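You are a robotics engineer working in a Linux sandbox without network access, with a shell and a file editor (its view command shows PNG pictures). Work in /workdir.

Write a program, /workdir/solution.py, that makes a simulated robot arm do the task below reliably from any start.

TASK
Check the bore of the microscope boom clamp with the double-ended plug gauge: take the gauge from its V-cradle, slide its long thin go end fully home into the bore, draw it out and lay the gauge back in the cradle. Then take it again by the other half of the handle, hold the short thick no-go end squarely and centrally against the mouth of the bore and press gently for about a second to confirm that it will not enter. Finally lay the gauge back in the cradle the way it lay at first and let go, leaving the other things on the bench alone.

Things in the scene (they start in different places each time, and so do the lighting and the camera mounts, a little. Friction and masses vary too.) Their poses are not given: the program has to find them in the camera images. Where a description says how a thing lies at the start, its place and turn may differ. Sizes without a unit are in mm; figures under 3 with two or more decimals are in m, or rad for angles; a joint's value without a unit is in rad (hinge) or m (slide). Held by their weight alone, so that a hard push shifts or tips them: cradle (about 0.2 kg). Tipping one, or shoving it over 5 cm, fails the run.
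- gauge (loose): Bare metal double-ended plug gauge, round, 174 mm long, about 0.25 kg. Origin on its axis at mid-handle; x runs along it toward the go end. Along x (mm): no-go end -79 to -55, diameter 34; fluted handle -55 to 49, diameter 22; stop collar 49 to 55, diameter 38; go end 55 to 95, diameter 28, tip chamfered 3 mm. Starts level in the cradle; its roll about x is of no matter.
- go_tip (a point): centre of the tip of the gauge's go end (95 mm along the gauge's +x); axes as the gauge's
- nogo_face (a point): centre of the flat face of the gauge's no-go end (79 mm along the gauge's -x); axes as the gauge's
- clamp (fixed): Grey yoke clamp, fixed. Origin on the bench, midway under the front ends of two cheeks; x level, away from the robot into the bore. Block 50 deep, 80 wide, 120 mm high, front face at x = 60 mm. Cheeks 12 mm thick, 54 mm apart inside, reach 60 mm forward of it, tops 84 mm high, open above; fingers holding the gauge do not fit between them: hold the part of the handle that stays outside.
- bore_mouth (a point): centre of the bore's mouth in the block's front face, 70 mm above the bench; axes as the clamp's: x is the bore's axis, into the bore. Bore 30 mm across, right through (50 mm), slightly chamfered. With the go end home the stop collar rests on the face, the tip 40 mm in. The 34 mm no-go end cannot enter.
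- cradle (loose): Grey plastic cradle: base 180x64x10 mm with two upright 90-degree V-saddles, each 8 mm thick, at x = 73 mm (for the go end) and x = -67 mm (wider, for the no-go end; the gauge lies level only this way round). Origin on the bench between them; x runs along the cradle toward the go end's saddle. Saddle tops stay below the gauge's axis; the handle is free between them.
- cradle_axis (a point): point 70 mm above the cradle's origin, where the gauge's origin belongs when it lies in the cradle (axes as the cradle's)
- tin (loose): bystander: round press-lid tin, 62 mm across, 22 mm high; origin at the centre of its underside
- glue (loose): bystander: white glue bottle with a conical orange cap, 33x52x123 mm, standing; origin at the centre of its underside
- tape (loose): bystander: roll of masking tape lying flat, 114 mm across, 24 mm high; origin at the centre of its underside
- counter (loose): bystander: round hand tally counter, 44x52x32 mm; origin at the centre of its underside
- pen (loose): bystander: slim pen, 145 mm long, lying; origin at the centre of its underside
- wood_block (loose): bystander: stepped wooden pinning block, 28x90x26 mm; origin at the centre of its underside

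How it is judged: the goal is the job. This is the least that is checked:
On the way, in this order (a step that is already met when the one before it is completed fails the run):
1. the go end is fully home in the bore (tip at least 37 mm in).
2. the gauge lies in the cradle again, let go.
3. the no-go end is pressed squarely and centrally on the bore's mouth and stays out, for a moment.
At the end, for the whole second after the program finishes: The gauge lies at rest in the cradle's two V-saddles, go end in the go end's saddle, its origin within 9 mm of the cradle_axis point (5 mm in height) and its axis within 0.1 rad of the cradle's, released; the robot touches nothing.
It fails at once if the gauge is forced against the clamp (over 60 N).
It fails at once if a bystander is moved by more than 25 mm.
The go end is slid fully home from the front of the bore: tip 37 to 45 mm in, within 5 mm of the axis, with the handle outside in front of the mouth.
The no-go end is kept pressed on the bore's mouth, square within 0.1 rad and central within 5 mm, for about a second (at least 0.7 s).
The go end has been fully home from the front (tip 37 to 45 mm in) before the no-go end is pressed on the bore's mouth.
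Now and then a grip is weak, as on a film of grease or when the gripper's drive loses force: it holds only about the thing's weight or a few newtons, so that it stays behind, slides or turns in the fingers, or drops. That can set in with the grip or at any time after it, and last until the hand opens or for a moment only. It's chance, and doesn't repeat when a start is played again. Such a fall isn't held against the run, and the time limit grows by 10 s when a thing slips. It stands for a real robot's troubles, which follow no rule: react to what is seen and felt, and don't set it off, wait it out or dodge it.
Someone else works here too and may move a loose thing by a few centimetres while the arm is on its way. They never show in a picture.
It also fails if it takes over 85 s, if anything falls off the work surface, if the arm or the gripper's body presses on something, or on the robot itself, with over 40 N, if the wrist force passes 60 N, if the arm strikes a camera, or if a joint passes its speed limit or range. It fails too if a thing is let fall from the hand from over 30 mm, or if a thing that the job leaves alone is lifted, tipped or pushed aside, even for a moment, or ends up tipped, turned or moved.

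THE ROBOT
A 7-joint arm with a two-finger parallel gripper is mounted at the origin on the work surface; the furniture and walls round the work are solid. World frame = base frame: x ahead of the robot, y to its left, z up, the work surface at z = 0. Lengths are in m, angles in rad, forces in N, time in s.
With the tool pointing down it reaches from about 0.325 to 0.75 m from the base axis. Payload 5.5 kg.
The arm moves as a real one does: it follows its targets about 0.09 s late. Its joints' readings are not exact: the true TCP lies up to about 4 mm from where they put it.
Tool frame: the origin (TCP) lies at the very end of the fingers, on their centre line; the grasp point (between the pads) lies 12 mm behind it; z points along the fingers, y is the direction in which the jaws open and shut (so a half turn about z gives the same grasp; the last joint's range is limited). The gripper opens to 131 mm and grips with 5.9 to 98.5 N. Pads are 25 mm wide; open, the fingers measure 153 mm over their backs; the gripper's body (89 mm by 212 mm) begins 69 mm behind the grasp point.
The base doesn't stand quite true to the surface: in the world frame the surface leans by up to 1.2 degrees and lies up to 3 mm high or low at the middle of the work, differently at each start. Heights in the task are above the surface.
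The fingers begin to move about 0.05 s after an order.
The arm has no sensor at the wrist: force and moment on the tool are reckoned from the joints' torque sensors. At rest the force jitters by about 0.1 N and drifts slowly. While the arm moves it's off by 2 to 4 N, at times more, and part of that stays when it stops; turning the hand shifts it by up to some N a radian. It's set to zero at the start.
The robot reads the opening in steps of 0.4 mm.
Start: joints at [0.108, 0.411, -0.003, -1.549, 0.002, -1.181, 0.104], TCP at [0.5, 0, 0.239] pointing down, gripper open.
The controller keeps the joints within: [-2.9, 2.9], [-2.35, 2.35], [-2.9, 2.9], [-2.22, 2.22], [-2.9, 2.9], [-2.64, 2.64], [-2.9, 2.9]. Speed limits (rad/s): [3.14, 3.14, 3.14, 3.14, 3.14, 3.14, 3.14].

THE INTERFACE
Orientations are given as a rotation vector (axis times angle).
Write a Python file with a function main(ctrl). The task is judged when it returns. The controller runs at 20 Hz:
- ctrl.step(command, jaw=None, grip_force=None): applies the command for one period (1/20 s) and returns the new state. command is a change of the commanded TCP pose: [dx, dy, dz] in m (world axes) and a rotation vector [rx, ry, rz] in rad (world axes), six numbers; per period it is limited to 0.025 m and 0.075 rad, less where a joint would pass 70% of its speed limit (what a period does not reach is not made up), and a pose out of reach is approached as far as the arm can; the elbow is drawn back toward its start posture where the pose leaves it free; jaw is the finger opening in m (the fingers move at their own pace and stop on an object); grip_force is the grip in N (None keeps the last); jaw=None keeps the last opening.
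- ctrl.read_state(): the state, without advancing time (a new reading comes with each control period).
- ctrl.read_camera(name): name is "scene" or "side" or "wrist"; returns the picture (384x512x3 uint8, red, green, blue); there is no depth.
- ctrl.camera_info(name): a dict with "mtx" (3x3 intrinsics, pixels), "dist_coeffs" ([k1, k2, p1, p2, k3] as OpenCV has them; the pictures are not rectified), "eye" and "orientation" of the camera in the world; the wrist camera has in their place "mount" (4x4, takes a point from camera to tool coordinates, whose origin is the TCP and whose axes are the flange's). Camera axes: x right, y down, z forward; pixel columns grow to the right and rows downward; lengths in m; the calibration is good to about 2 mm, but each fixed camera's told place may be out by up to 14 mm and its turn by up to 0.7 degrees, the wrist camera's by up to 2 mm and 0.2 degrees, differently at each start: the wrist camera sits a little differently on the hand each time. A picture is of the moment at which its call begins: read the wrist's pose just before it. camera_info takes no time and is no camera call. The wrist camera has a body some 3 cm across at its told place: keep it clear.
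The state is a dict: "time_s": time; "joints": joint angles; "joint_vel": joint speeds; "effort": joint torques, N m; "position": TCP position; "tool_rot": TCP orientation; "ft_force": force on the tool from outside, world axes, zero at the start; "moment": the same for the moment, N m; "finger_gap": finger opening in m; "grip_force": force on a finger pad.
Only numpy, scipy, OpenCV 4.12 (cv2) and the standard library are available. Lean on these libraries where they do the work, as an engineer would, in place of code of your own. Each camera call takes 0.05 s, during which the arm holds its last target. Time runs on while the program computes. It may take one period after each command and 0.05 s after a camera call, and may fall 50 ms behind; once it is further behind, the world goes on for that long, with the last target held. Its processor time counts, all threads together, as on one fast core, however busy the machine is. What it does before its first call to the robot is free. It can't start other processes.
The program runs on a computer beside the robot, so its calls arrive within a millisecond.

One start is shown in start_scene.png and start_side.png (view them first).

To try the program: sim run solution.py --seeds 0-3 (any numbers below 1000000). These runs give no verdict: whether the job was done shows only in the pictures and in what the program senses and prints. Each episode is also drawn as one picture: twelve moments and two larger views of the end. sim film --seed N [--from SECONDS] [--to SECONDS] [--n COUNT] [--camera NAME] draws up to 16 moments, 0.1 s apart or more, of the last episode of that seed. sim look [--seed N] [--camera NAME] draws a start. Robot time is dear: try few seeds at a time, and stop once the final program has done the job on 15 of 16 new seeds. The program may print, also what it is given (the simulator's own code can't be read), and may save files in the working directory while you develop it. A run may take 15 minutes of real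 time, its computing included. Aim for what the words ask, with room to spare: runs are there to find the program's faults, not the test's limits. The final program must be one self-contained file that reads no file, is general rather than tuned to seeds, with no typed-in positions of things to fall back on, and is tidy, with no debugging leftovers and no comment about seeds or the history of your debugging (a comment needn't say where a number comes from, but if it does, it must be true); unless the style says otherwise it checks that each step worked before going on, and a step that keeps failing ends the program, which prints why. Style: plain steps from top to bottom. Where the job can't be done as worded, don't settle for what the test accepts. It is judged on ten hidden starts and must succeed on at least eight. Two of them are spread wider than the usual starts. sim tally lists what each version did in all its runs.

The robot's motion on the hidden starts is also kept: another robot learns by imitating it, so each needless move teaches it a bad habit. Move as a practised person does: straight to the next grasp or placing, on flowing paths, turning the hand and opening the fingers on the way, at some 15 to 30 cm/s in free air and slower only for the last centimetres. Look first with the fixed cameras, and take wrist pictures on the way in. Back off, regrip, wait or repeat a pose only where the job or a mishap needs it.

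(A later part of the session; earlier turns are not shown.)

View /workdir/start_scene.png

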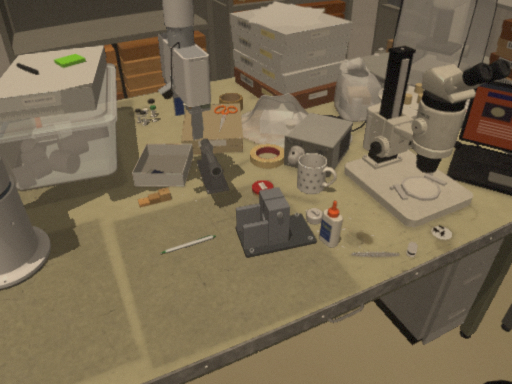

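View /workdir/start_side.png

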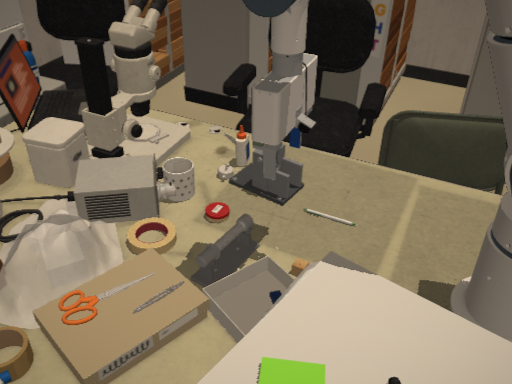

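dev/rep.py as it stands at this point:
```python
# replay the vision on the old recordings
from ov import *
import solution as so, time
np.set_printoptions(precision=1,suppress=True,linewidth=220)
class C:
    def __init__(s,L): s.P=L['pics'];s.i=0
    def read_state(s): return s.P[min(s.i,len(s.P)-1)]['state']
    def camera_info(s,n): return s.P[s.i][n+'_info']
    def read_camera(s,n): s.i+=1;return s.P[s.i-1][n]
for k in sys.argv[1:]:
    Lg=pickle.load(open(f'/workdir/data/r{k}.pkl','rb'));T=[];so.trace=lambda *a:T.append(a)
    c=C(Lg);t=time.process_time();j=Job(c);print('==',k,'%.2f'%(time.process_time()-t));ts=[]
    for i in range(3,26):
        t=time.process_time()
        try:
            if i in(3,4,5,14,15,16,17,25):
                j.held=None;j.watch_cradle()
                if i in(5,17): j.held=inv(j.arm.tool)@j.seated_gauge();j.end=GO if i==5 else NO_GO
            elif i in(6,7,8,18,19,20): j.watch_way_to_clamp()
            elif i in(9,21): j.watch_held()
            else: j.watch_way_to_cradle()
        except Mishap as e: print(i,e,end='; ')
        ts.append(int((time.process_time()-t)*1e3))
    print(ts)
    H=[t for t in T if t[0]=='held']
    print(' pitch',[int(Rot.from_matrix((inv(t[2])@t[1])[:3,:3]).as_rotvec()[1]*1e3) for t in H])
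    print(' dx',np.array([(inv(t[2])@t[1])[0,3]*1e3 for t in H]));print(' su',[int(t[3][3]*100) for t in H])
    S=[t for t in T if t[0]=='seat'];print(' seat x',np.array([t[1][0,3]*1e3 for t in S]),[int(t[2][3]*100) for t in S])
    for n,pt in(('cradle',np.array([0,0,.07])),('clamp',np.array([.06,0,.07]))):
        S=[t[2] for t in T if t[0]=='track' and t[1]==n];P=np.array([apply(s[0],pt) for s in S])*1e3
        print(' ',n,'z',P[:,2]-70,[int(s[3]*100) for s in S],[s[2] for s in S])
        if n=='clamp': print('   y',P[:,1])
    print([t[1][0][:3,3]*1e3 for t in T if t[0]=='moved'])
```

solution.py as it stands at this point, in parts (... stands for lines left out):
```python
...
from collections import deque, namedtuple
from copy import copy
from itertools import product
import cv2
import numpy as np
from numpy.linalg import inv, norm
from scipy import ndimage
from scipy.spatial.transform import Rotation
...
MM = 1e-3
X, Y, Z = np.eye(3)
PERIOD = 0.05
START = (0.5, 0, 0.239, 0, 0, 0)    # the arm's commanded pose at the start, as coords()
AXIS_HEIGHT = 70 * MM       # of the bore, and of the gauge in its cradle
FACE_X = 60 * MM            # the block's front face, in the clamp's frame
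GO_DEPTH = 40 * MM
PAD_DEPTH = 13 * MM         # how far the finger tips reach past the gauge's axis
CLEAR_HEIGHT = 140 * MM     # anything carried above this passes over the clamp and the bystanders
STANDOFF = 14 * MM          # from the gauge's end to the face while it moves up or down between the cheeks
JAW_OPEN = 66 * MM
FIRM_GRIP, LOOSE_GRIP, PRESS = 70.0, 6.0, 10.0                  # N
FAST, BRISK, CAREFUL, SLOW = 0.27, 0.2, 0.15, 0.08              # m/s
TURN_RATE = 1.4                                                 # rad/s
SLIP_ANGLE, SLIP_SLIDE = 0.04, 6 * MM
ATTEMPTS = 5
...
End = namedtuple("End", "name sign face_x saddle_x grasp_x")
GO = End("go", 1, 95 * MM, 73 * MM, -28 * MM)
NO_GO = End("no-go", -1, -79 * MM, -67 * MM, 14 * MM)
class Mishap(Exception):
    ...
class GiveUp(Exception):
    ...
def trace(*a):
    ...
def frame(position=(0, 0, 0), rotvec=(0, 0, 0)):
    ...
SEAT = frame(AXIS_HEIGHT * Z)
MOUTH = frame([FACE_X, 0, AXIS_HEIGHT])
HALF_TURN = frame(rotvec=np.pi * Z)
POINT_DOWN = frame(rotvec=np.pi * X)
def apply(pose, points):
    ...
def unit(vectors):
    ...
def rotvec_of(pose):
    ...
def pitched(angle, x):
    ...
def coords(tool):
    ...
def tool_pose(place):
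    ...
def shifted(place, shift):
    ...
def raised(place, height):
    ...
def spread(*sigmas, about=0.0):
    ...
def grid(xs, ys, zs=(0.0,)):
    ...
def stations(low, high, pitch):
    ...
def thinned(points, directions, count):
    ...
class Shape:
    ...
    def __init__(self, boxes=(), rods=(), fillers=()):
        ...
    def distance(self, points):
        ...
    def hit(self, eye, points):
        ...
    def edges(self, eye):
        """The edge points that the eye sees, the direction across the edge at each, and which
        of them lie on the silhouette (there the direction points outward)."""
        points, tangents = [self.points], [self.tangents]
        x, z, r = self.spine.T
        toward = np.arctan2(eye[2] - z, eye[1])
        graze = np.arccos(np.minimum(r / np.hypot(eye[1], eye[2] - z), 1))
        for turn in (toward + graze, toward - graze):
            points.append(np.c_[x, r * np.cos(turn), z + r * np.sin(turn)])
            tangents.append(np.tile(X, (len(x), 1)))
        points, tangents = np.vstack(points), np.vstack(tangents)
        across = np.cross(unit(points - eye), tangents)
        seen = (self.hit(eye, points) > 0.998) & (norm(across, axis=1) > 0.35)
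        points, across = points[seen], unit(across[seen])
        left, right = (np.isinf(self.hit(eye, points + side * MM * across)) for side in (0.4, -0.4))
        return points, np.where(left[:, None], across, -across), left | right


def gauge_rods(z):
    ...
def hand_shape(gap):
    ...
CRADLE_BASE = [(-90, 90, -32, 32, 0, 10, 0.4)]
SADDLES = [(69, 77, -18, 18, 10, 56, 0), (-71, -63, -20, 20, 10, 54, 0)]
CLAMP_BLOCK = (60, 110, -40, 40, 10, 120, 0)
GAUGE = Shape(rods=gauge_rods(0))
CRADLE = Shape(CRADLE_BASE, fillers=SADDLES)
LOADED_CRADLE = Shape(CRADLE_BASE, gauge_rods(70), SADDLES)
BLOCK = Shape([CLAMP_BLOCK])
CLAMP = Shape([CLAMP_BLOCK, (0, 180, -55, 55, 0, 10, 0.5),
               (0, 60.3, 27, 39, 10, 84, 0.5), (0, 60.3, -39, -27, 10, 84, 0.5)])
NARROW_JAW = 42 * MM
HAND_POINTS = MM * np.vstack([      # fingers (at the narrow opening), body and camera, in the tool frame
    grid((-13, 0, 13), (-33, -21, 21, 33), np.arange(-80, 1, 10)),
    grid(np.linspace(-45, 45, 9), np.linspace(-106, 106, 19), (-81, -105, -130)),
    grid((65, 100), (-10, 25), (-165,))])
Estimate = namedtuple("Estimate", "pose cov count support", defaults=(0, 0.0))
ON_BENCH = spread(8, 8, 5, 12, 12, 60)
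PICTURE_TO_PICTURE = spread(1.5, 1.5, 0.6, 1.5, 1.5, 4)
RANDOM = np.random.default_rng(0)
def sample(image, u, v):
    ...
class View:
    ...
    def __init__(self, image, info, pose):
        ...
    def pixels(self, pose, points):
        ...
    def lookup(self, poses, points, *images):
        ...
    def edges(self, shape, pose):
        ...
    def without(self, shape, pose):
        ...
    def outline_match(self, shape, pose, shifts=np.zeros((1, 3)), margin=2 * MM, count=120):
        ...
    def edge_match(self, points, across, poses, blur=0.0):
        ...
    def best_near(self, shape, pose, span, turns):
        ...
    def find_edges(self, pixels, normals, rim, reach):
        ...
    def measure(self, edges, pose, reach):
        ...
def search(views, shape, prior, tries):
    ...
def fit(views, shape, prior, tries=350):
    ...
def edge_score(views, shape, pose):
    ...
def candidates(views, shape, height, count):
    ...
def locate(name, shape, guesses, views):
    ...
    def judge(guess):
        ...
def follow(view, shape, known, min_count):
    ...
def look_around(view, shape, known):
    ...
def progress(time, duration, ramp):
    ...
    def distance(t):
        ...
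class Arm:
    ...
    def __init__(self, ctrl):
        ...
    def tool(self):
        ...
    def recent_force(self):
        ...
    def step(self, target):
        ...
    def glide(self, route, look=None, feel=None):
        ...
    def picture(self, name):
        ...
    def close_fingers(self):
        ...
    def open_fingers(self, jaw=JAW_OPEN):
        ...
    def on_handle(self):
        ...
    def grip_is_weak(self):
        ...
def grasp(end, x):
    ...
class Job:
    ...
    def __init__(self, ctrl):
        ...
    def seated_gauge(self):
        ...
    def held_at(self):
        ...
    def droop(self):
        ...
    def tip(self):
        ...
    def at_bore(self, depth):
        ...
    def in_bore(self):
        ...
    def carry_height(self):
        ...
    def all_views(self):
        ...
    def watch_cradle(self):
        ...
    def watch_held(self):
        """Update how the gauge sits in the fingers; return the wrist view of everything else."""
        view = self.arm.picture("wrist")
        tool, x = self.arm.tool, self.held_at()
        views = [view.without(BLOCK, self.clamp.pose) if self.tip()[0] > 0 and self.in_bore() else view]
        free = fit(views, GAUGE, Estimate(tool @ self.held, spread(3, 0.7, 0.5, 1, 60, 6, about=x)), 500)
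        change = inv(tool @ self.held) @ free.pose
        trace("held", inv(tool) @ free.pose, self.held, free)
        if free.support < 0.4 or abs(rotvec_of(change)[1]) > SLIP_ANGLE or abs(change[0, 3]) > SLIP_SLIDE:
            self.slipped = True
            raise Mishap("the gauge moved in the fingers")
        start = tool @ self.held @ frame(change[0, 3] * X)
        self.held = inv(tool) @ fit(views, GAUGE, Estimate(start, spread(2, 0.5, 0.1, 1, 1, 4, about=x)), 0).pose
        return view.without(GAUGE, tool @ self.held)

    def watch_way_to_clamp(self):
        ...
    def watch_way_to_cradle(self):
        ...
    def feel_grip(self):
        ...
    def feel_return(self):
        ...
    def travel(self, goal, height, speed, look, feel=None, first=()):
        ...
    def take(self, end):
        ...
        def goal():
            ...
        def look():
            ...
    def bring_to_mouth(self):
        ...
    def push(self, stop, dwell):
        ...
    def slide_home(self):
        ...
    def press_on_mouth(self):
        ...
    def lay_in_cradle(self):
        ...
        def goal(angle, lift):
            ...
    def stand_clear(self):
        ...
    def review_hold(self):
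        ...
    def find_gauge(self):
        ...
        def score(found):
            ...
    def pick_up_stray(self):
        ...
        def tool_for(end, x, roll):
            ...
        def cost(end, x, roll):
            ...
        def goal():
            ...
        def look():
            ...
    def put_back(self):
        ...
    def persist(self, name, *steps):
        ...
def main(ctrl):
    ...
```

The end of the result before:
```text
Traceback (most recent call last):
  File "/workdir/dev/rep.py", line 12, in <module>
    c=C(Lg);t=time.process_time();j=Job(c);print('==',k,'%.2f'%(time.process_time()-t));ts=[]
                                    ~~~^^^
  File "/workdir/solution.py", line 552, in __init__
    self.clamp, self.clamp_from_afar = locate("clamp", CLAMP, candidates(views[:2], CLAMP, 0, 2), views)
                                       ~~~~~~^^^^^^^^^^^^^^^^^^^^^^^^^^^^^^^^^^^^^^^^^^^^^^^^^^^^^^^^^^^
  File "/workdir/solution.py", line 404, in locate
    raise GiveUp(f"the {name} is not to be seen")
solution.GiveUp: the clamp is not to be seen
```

```bash
cd /workdir; python3 - <<'E'
s=open('solution.py').read()
s=s.replace('''        left, right = (np.isinf(self.hit(eye, points + side * MM * across)) for side in (0.4, -0.4))
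        return points, np.where(left[:, None], across, -across), left | right
''','''        across[np.isinf(self.hit(eye, points - 2 * MM * across))] *= -1
        return points, across, np.isinf(self.hit(eye, points + 0.4 * MM * across))
''')
open('solution.py','w').write(s)
E
cd dev; export OMP_NUM_THREADS=1 OPENBLAS_NUM_THREADS=1; python3 rep.py 0 1 2 3 6 7 11 12
```

```text
== 0 0.48
24 the gauge moved in the fingers; [24, 24, 24, 39, 29, 29, 14, 25, 25, 31, 25, 24, 24, 24, 24, 39, 29, 29, 14, 25, 25, 12, 24]
 pitch [-2, -3, -8, -30, -3, -5, 0, 1, -1, -16, -13, -12, -7, -11, 127]
 dx [-0.2 -0.2 -0.2  0.2  0.2 -0.  -0.   0.1 -1.3  1.5  0.   0.1  0.   0.1 -3.6]
 su [76, 85, 92, 90, 91, 88, 86, 81, 85, 94, 98, 95, 88, 98, 60]
 seat x [-0.9 -0.8 -0.9 -0.3 -0.1 -0.1  0.1  0.2] [81, 86, 84, 83, 89, 97, 98, 88]
  cradle z [-0.2 -0.8 -0.8 -0.4 -0.4 -0.3 -0.6 -0.6 -0.5 -0.6 -0.6 -0.1  0.2 -0. ] [96, 98, 100, 65, 77, 97, 100, 97, 100, 100, 100, 75, 100, 100] [101, 88, 66, 29, 77, 47, 69, 101, 110, 96, 74, 74, 77, 111]
  clamp z [2.8 2.9 2.2 2.2 2.3 1.9] [0, 96, 86, 0, 89, 95] [0, 124, 117, 0, 158, 148]
   y [-48.6 -47.5 -47.3 -47.3 -48.  -47.6]
[]
== 1 0.44
24 the gauge moved in the fingers; [34, 24, 24, 39, 30, 29, 15, 31, 25, 25, 25, 24, 24, 23, 23, 38, 27, 27, 14, 24, 24, 11, 23]
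 pitch [0, -1, 5, 0, 5, 5, 0, -1, -22, -19, -29, -28, -28, -33, 79]
 dx [-0.2  0.1 -0.  -0.2  0.3  0.1 -0.1 -0.   1.9  0.5  0.1  0.2  0.1  0.2 -2.9]
 su [74, 73, 78, 95, 79, 81, 84, 72, 58, 91, 95, 91, 86, 65, 72]
 seat x [-3.9 -4.3 -4.2 -1.4 -0.7 -3.2 -3.4 -1.4] [71, 77, 69, 75, 63, 52, 51, 44]
  cradle z [-1.6 -1.7 -1.7 -1.4 -1.5 -1.4 -1.5 -1.4 -1.1 -0.9 -0.8 -0.2 -0.1 -0.2] [96, 100, 100, 33, 88, 100, 98, 99, 100, 100, 100, 89, 100, 97] [102, 90, 69, 21, 60, 41, 66, 101, 106, 86, 59, 92, 73, 94]
  clamp z [-3.7 -2.  -2.2 -2.2 -2.3 -2.9] [0, 76, 62, 0, 86, 77] [0, 121, 116, 0, 143, 145]
   y [ 99.4  99.6 100.1 100.1  99.3  99.9]
[array([ 591.2, -206.3,   -2.7])]
== 2 0.44
6 the gauge moved in the fingers; 7 the gauge moved in the fingers; 8 the gauge moved in the fingers; 9 the gauge moved in the fingers; 10 the gauge moved in the fingers; 11 the gauge moved in the fingers; 12 the gauge moved in the fingers; 13 the gauge moved in the fingers; 24 the gauge moved in the fingers; [23, 22, 22, 9, 9, 9, 10, 10, 10, 10, 11, 22, 23, 22, 21, 36, 26, 27, 12, 23, 24, 10, 23]
 pitch [80, 61, 68, 51, 68, 66, 80, 51, -4, -4, -9, -9, 0, -8, 72]
 dx [-0.2 -0.8 -0.7 -0.2 -0.6 -0.6 -0.2 -0.2  1.3  0.4  0.   0.1  0.  -0.1 -1.2]
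 su [58, 83, 83, 82, 89, 90, 72, 81, 80, 91, 88, 91, 90, 75, 52]
 seat x [-1.9 -2.1 -2.  -2.3 -1.4 -3.1 -3.5 -4.2] [68, 69, 77, 67, 76, 66, 51, 39]
  cradle z [-4.4 -4.9 -4.9 -4.8 -4.5 -4.6 -4.4 -4.2 -3.9 -4. ] [97, 100, 100, 93, 98, 100, 100, 98, 91, 98] [101, 89, 69, 97, 97, 83, 59, 159, 61, 101]
  clamp z [-0.3 -1.8 -2.3] [0, 84, 85] [0, 138, 147]
   y [-20.8 -19.4 -19.3]
[]
== 3 0.45
8 the gauge moved in the fingers; 9 the gauge moved in the fingers; 10 the gauge moved in the fingers; 11 the gauge moved in the fingers; 12 the gauge moved in the fingers; 13 the gauge moved in the fingers; 24 the gauge moved in the fingers; [22, 24, 23, 31, 28, 11, 11, 11, 11, 11, 11, 23, 23, 23, 23, 41, 28, 28, 13, 24, 24, 10, 23]
 pitch [7, 1, 155, 83, 155, 152, 158, 129, -18, -2, 2, 4, -2, -10, 42]
 dx [ 0.  -0.1 -0.1 -0.2 -0.1 -0.1  0.1  0.1  2.4  0.4  0.1 -0.  -0.1 -0.4 -0.2]
 su [85, 81, 71, 71, 80, 84, 84, 86, 84, 95, 84, 84, 95, 76, 91]
 seat x [ 0.2 -0.1 -0.2 -0.1 -0.3 -2.2 -2.7 -1.7] [85, 86, 83, 82, 75, 82, 77, 81]
  cradle z [-6.2 -6.9 -7.  -6.9 -6.6 -6.6 -6.5 -7.5 -7.5 -7. ] [96, 100, 100, 98, 100, 100, 100, 91, 100, 100] [148, 86, 69, 97, 110, 96, 61, 110, 42, 98]
  clamp z [-2.8 -3.3 -3.3 -3.8 -4.2] [61, 89, 0, 88, 94] [103, 131, 0, 140, 139]
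   y [7.6 6.6 6.6 6.1 6.7]
[]
== 6 0.44
23 the gauge moved in the fingers; [22, 22, 21, 36, 26, 25, 12, 22, 23, 22, 22, 21, 21, 21, 21, 26, 27, 27, 12, 23, 10, 22, 22]
 pitch [9, 8, -2, -20, 11, 7, 4, 6, -25, 34, 25, 5, -16, -40, 37]
 dx [ 0.1  0.2 -0.1 -0.2 -0.1  0.1  0.   0.1  1.5 -1.4  1.4  0.1 -0.   0.  -1.8]
 su [63, 86, 77, 74, 89, 83, 76, 69, 70, 72, 79, 70, 77, 63, 43]
 seat x [-1.7 -1.7 -1.6 -1.5 -1.2 -2.5 -2.8 -1.9] [66, 69, 72, 68, 64, 62, 45, 57]
  cradle z [3.7 2.9 2.8 3.  2.8 2.9 2.6 2.7 3.1 3.1 3.2 3.1 3.3 3.4] [98, 100, 100, 83, 98, 95, 100, 98, 100, 100, 100, 98, 100, 100] [101, 88, 68, 37, 54, 49, 65, 101, 110, 85, 62, 146, 60, 111]
  clamp z [1.  3.4 1.8 2.1 2.2 1.9] [0, 97, 96, 78, 94, 100] [0, 106, 110, 90, 112, 119]
   y [-335.8 -329.9 -330.  -332.8 -330.6 -330.4]
[]
== 7 0.43
9 the gauge moved in the fingers; [23, 22, 22, 30, 27, 27, 11, 24, 24, 29, 29, 23, 22, 22, 23, 28, 27, 27, 13, 24, 24, 24, 23]
 pitch [3, 0, 4, 7, -3, -2, 5, 10, -12, -4, -2, 1, 4, -11, -4]
 dx [-0.1 -0.  -0.1 -6.4 -0.1 -0.1  0.1  0.2 -0.   0.1  0.  -0.  -0.  -0.   0.1]
 su [78, 78, 70, 76, 67, 76, 72, 73, 72, 94, 81, 68, 90, 79, 63]
 seat x [-5.1 -5.  -5.  -6.4 -6.3 -6.5 -6.5 -6.6] [79, 68, 69, 75, 65, 72, 66, 67]
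  cradle z [-2.2 -2.6 -2.5 -2.5 -3.6 -3.5 -2.9 -2.8 -2.5 -2.4 -2.3 -2.9 -2.9 -2.5 -2.5] [97, 100, 100, 67, 94, 97, 100, 99, 100, 100, 100, 94, 100, 100, 100] [99, 88, 68, 67, 104, 45, 66, 101, 98, 83, 59, 109, 42, 59, 102]
  clamp z [2.7 2.7 2.4 2.1 2.3 2. ] [56, 89, 81, 95, 86, 93] [126, 132, 129, 45, 140, 134]
   y [36.8 36.2 36.5 37.1 35.6 36.2]
[]
== 11 0.44
24 the gauge moved in the fingers; [22, 22, 21, 35, 26, 26, 12, 28, 23, 22, 22, 21, 21, 22, 22, 36, 26, 26, 12, 29, 23, 10, 22]
 pitch [22, 15, 13, -3, 11, 10, 14, 22, 25, 6, -6, -7, -1, 1, 78]
 dx [ 0.2  0.1  0.1 -0.1  0.1  0.1  0.   0.4  0.9  0.1  0.2  0.1 -0.2  0.3 -2.7]
 su [83, 82, 88, 89, 87, 83, 88, 85, 70, 94, 98, 94, 88, 91, 67]
 seat x [-2.4 -3.  -3.2 -3.3 -1.9 -4.6 -4.7 -0.8] [71, 75, 79, 78, 71, 60, 71, 79]
  cradle z [-4.6 -5.2 -5.2 -5.  -4.5 -4.4 -5.1 -4.5 -4.5 -4.7 -4.4 -7.1 -6.1 -4.5] [100, 100, 100, 100, 73, 100, 100, 100, 95, 100, 100, 98, 69, 96] [98, 90, 68, 7, 45, 49, 67, 102, 95, 81, 60, 83, 81, 102]
  clamp z [-4.6 -6.2 -7.5 -7.5 -7.3 -7.7] [0, 88, 88, 0, 79, 93] [0, 145, 117, 0, 153, 148]
   y [-91.2 -89.  -88.7 -88.7 -88.5 -89. ]
[array([ 563.1, -336.2,   -6.4])]
== 12 0.44
13 the gauge moved in the fingers; 24 the gauge moved in the fingers; [23, 22, 22, 36, 26, 26, 14, 29, 23, 29, 10, 21, 22, 23, 23, 37, 27, 27, 13, 24, 23, 10, 24]
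 pitch [6, -10, 0, 0, 0, 0, 5, 97, -17, 15, 17, 5, 24, -18, 94]
 dx [-0.  -0.1 -0.  -0.4  0.4 -0.   0.1  3.7  2.5  0.2 -0.  -0.1 -0.3 -0.2 -3.8]
 su [69, 77, 70, 75, 85, 88, 67, 46, 68, 85, 85, 73, 91, 73, 53]
 seat x [ 0.1  0.3  0.3 -0.2  0.3 -2.1 -2.9  0.7] [65, 62, 70, 62, 67, 53, 51, 64]
  cradle z [-2.8 -2.9 -2.9 -2.9 -2.8 -2.6 -2.7 -2.4 -2.2 -2.2 -1.6 -2.2 -2.2] [99, 100, 100, 0, 70, 98, 100, 100, 100, 100, 54, 100, 99] [146, 88, 67, 0, 55, 51, 98, 111, 96, 61, 59, 41, 101]
  clamp z [-0.9  1.2  0.8  0.8  1.4  1.2] [0, 95, 84, 0, 94, 95] [0, 93, 107, 0, 127, 149]
   y [-234.2 -230.7 -230.3 -230.3 -231.  -230.8]
[]
```

```bash
cd /workdir; python3 - <<'E'
s=open('solution.py').read()
a=s.index('        free = fit(views, GAUGE, Estimate(tool @ self.held');b=s.index('        return view.without(GAUGE, tool @ self.held)')
s=s[:a]+'''        steady, free = (fit(views, GAUGE, Estimate(tool @ self.held, cov))
                        for cov in (spread(2, 0.5, 0.1, 1, 1, 4, about=x), spread(4, 0.7, 0.5, 1, 70, 6, about=x)))
        change = inv(tool @ self.held) @ free.pose
        moved = abs(rotvec_of(change)[1]) > SLIP_ANGLE or abs(change[0, 3]) > SLIP_SLIDE
        gain = edge_score(views, GAUGE, free.pose) - edge_score(views, GAUGE, steady.pose)
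        trace("held", inv(tool) @ free.pose, self.held, gain, steady.support, edge_score(views, GAUGE, steady.pose), free)
        if moved and gain > 0.02 or max(steady.support, free.support) < 0.4:
            self.slipped = True
            raise Mishap("the gauge moved in the fingers")
        if steady.support > 0.65:
            self.held = inv(tool) @ steady.pose
'''+s[b:]
open('solution.py','w').write(s)
s=open('dev/rep.py').read()
s=s.replace("print(' su',[int(t[3][3]*100) for t in H])","print(' su',[int(t[-1][3]*100) for t in H]);print(' s0',[int(t[4]*100) for t in H]);print(' gain',[int(t[3]*1000) for t in H]);print(' sc',[int(t[5]*100) for t in H]);continue")
open('dev/rep.py','w').write(s)
E
cd dev; export OMP_NUM_THREADS=1 OPENBLAS_NUM_THREADS=1; python3 rep.py 0 1 2 3 6 7 11 12 | sed 's/ the gauge moved in the fingers//g'
```

```text
== 0 0.54
24; [26, 25, 23, 46, 34, 35, 19, 32, 32, 35, 31, 26, 27, 24, 24, 46, 35, 34, 18, 30, 30, 17, 21]
 pitch [-2, -3, -8, -34, -3, -5, 0, 2, 0, -17, -13, -12, -9, -12, 130]
 dx [-0.2 -0.2 -0.2  0.3  0.2 -0.  -0.   0.1 -1.3  1.5  0.2  0.2  0.1  0.1 -3.6]
 su [76, 84, 92, 90, 88, 88, 85, 81, 85, 94, 98, 95, 87, 98, 57]
 s0 [76, 86, 88, 86, 94, 87, 84, 82, 85, 90, 97, 97, 87, 100, 98]
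 gain [0, -2, -3, -2, 0, 1, 0, 0, 0, 1, -1, -1, 0, 0, 21]
 sc [12, 12, 18, 8, 18, 17, 15, 10, 8, 11, 13, 13, 12, 7, 6]
== 1 0.50
24; [38, 29, 29, 49, 39, 33, 19, 40, 34, 33, 34, 28, 26, 28, 29, 51, 37, 35, 21, 35, 34, 22, 29]
 pitch [0, -1, 5, 1, 4, 5, -1, -1, -23, -20, -30, -30, -29, -23, 82]
 dx [-0.1  0.  -0.  -0.2  0.3  0.1 -0.1 -0.   1.9  2.1  0.2  0.2  0.1 -0.  -2.8]
 su [75, 72, 77, 95, 78, 81, 85, 72, 56, 91, 95, 91, 86, 65, 73]
 s0 [74, 77, 75, 94, 78, 80, 85, 70, 63, 87, 87, 87, 78, 63, 52]
 gain [0, 0, 9, 0, 8, 7, 1, 0, -5, 0, 2, 1, 1, 0, 23]
 sc [12, 12, 14, 6, 14, 14, 15, 10, 7, 10, 11, 11, 10, 5, 3]
== 2 0.49
6; 7; 8; 10; 11; 12; [24, 21, 24, 18, 18, 18, 18, 18, 18, 18, 32, 25, 24, 25, 24, 44, 28, 29, 17, 30, 30, 30, 26]
 pitch [80, 61, 65, 55, 68, 65, 81, 51, -5, -4, -10, -10, 0, -9, 82]
 dx [-0.2 -0.8 -0.7 -0.2 -0.6 -0.6 -0.1 -0.1  1.3  0.4  0.1  0.1  0.  -0.1 -1.3]
 su [61, 84, 84, 83, 89, 90, 72, 80, 81, 91, 88, 91, 90, 75, 54]
 s0 [38, 62, 55, 69, 66, 67, 34, 58, 80, 90, 91, 94, 91, 77, 71]
 gain [54, 33, 63, 10, 37, 36, 42, 14, 0, 1, 0, -1, 0, 0, 8]
 sc [7, 13, 13, 13, 16, 16, 13, 7, 10, 12, 13, 13, 12, 10, 4]
== 3 0.50
8; 9; 10; 11; 12; 13; [29, 30, 29, 43, 39, 21, 20, 18, 18, 21, 21, 27, 27, 27, 27, 50, 37, 36, 20, 31, 29, 33, 28]
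 pitch [7, 0, 156, 86, 155, 152, 159, 130, -20, -2, 2, 3, -2, -6, 44]
 dx [ 0.  -0.1 -0.1 -0.1 -0.1 -0.1  0.1  0.1  2.4  0.4  0.1 -0.  -0.1 -0.9  0.1]
 su [79, 82, 69, 71, 80, 83, 84, 85, 84, 95, 85, 84, 94, 80, 90]
 s0 [85, 85, 46, 75, 44, 43, 55, 41, 83, 95, 84, 85, 91, 77, 83]
 gain [13, 0, 66, 26, 91, 90, 51, 66, -2, 0, 0, 0, 0, -1, 9]
 sc [8, 15, 9, 7, 9, 9, 7, 0, 10, 12, 10, 11, 12, 11, 8]
== 6 0.52
[27, 26, 26, 43, 33, 35, 19, 32, 33, 32, 33, 26, 26, 26, 26, 34, 37, 35, 18, 31, 31, 30, 25]
 pitch [10, 8, -2, -2, 11, 6, 5, 6, -18, 101, -6, 5, -14, -39, 95]
 dx [ 0.1  0.2 -0.1  0.2 -0.1  0.1  0.   0.1  1.1 -1.2  1.3  0.1 -0.1  0.  -2.5]
 su [67, 87, 77, 86, 89, 83, 79, 69, 67, 55, 76, 72, 80, 62, 47]
 s0 [66, 77, 76, 86, 83, 79, 76, 64, 59, 59, 75, 70, 72, 63, 37]
 gain [8, 9, 0, -1, 10, 7, 8, 13, 2, 9, 0, 0, 0, 0, 9]
 sc [10, 15, 18, 15, 18, 17, 14, 9, 6, 10, 12, 11, 12, 6, 4]
== 7 0.49
[29, 29, 29, 40, 39, 39, 22, 34, 33, 38, 42, 28, 29, 28, 28, 41, 38, 38, 20, 32, 34, 34, 28]
 pitch [2, 1, 5, 24, -6, -3, 6, 10, 15, -5, -2, 1, 4, -12, -3]
 dx [-0.1 -0.  -0.  -6.8  5.8 -0.1  0.1  0.2 -0.1  0.1  0.  -0.  -0.  -0.   0.1]
 su [78, 77, 70, 78, 66, 76, 73, 72, 44, 94, 81, 68, 90, 79, 63]
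 s0 [78, 77, 70, 71, 70, 77, 72, 69, 72, 93, 81, 67, 89, 77, 63]
 gain [0, 0, 0, 7, 4, 0, 1, 0, 2, 0, 0, 0, 0, 1, 0]
 sc [9, 16, 16, 6, 17, 18, 7, 4, 8, 14, 13, 13, 14, 10, 4]
== 11 0.52
24; [24, 26, 25, 47, 35, 34, 19, 38, 31, 31, 26, 25, 24, 24, 24, 47, 35, 34, 17, 36, 27, 15, 21]
 pitch [22, 16, 13, -3, 10, 10, 14, 22, 26, 6, -6, -7, -1, 2, 98]
 dx [ 0.2  0.1  0.1 -0.1  0.1  0.1  0.   0.4  0.9  0.1  0.2  0.1 -0.2  0.3 -2.4]
 su [83, 81, 88, 89, 87, 83, 88, 85, 67, 94, 98, 94, 88, 91, 75]
 s0 [77, 80, 86, 82, 83, 80, 83, 75, 71, 94, 97, 95, 88, 92, 73]
 gain [3, 5, 2, 1, 3, 4, 8, 9, 0, 0, 0, 0, 0, 0, 35]
 sc [12, 14, 17, 12, 17, 17, 15, 10, 7, 13, 13, 13, 13, 6, 5]
== 12 0.50
24; [27, 28, 29, 44, 31, 37, 21, 38, 40, 40, 32, 27, 27, 25, 23, 51, 39, 37, 21, 33, 35, 22, 28]
 pitch [6, -10, -5, 0, 0, 0, 5, 11, -23, 14, 18, -10, 25, -19, 130]
 dx [-0.  -0.1 -0.1 -0.5  0.4 -0.   0.1  0.2 -0.5 -0.4 -0.  -0.  -0.3 -0.1 -3.5]
 su [68, 77, 75, 73, 85, 88, 68, 72, 69, 84, 85, 84, 91, 73, 58]
 s0 [67, 79, 70, 76, 85, 87, 69, 65, 61, 87, 84, 78, 88, 69, 62]
 gain [0, 1, 0, 0, 0, 0, 0, 2, 1, 1, 2, 0, 2, 0, 37]
 sc [11, 17, 19, 11, 18, 19, 12, 10, 8, 13, 13, 12, 13, 10, 4]
```

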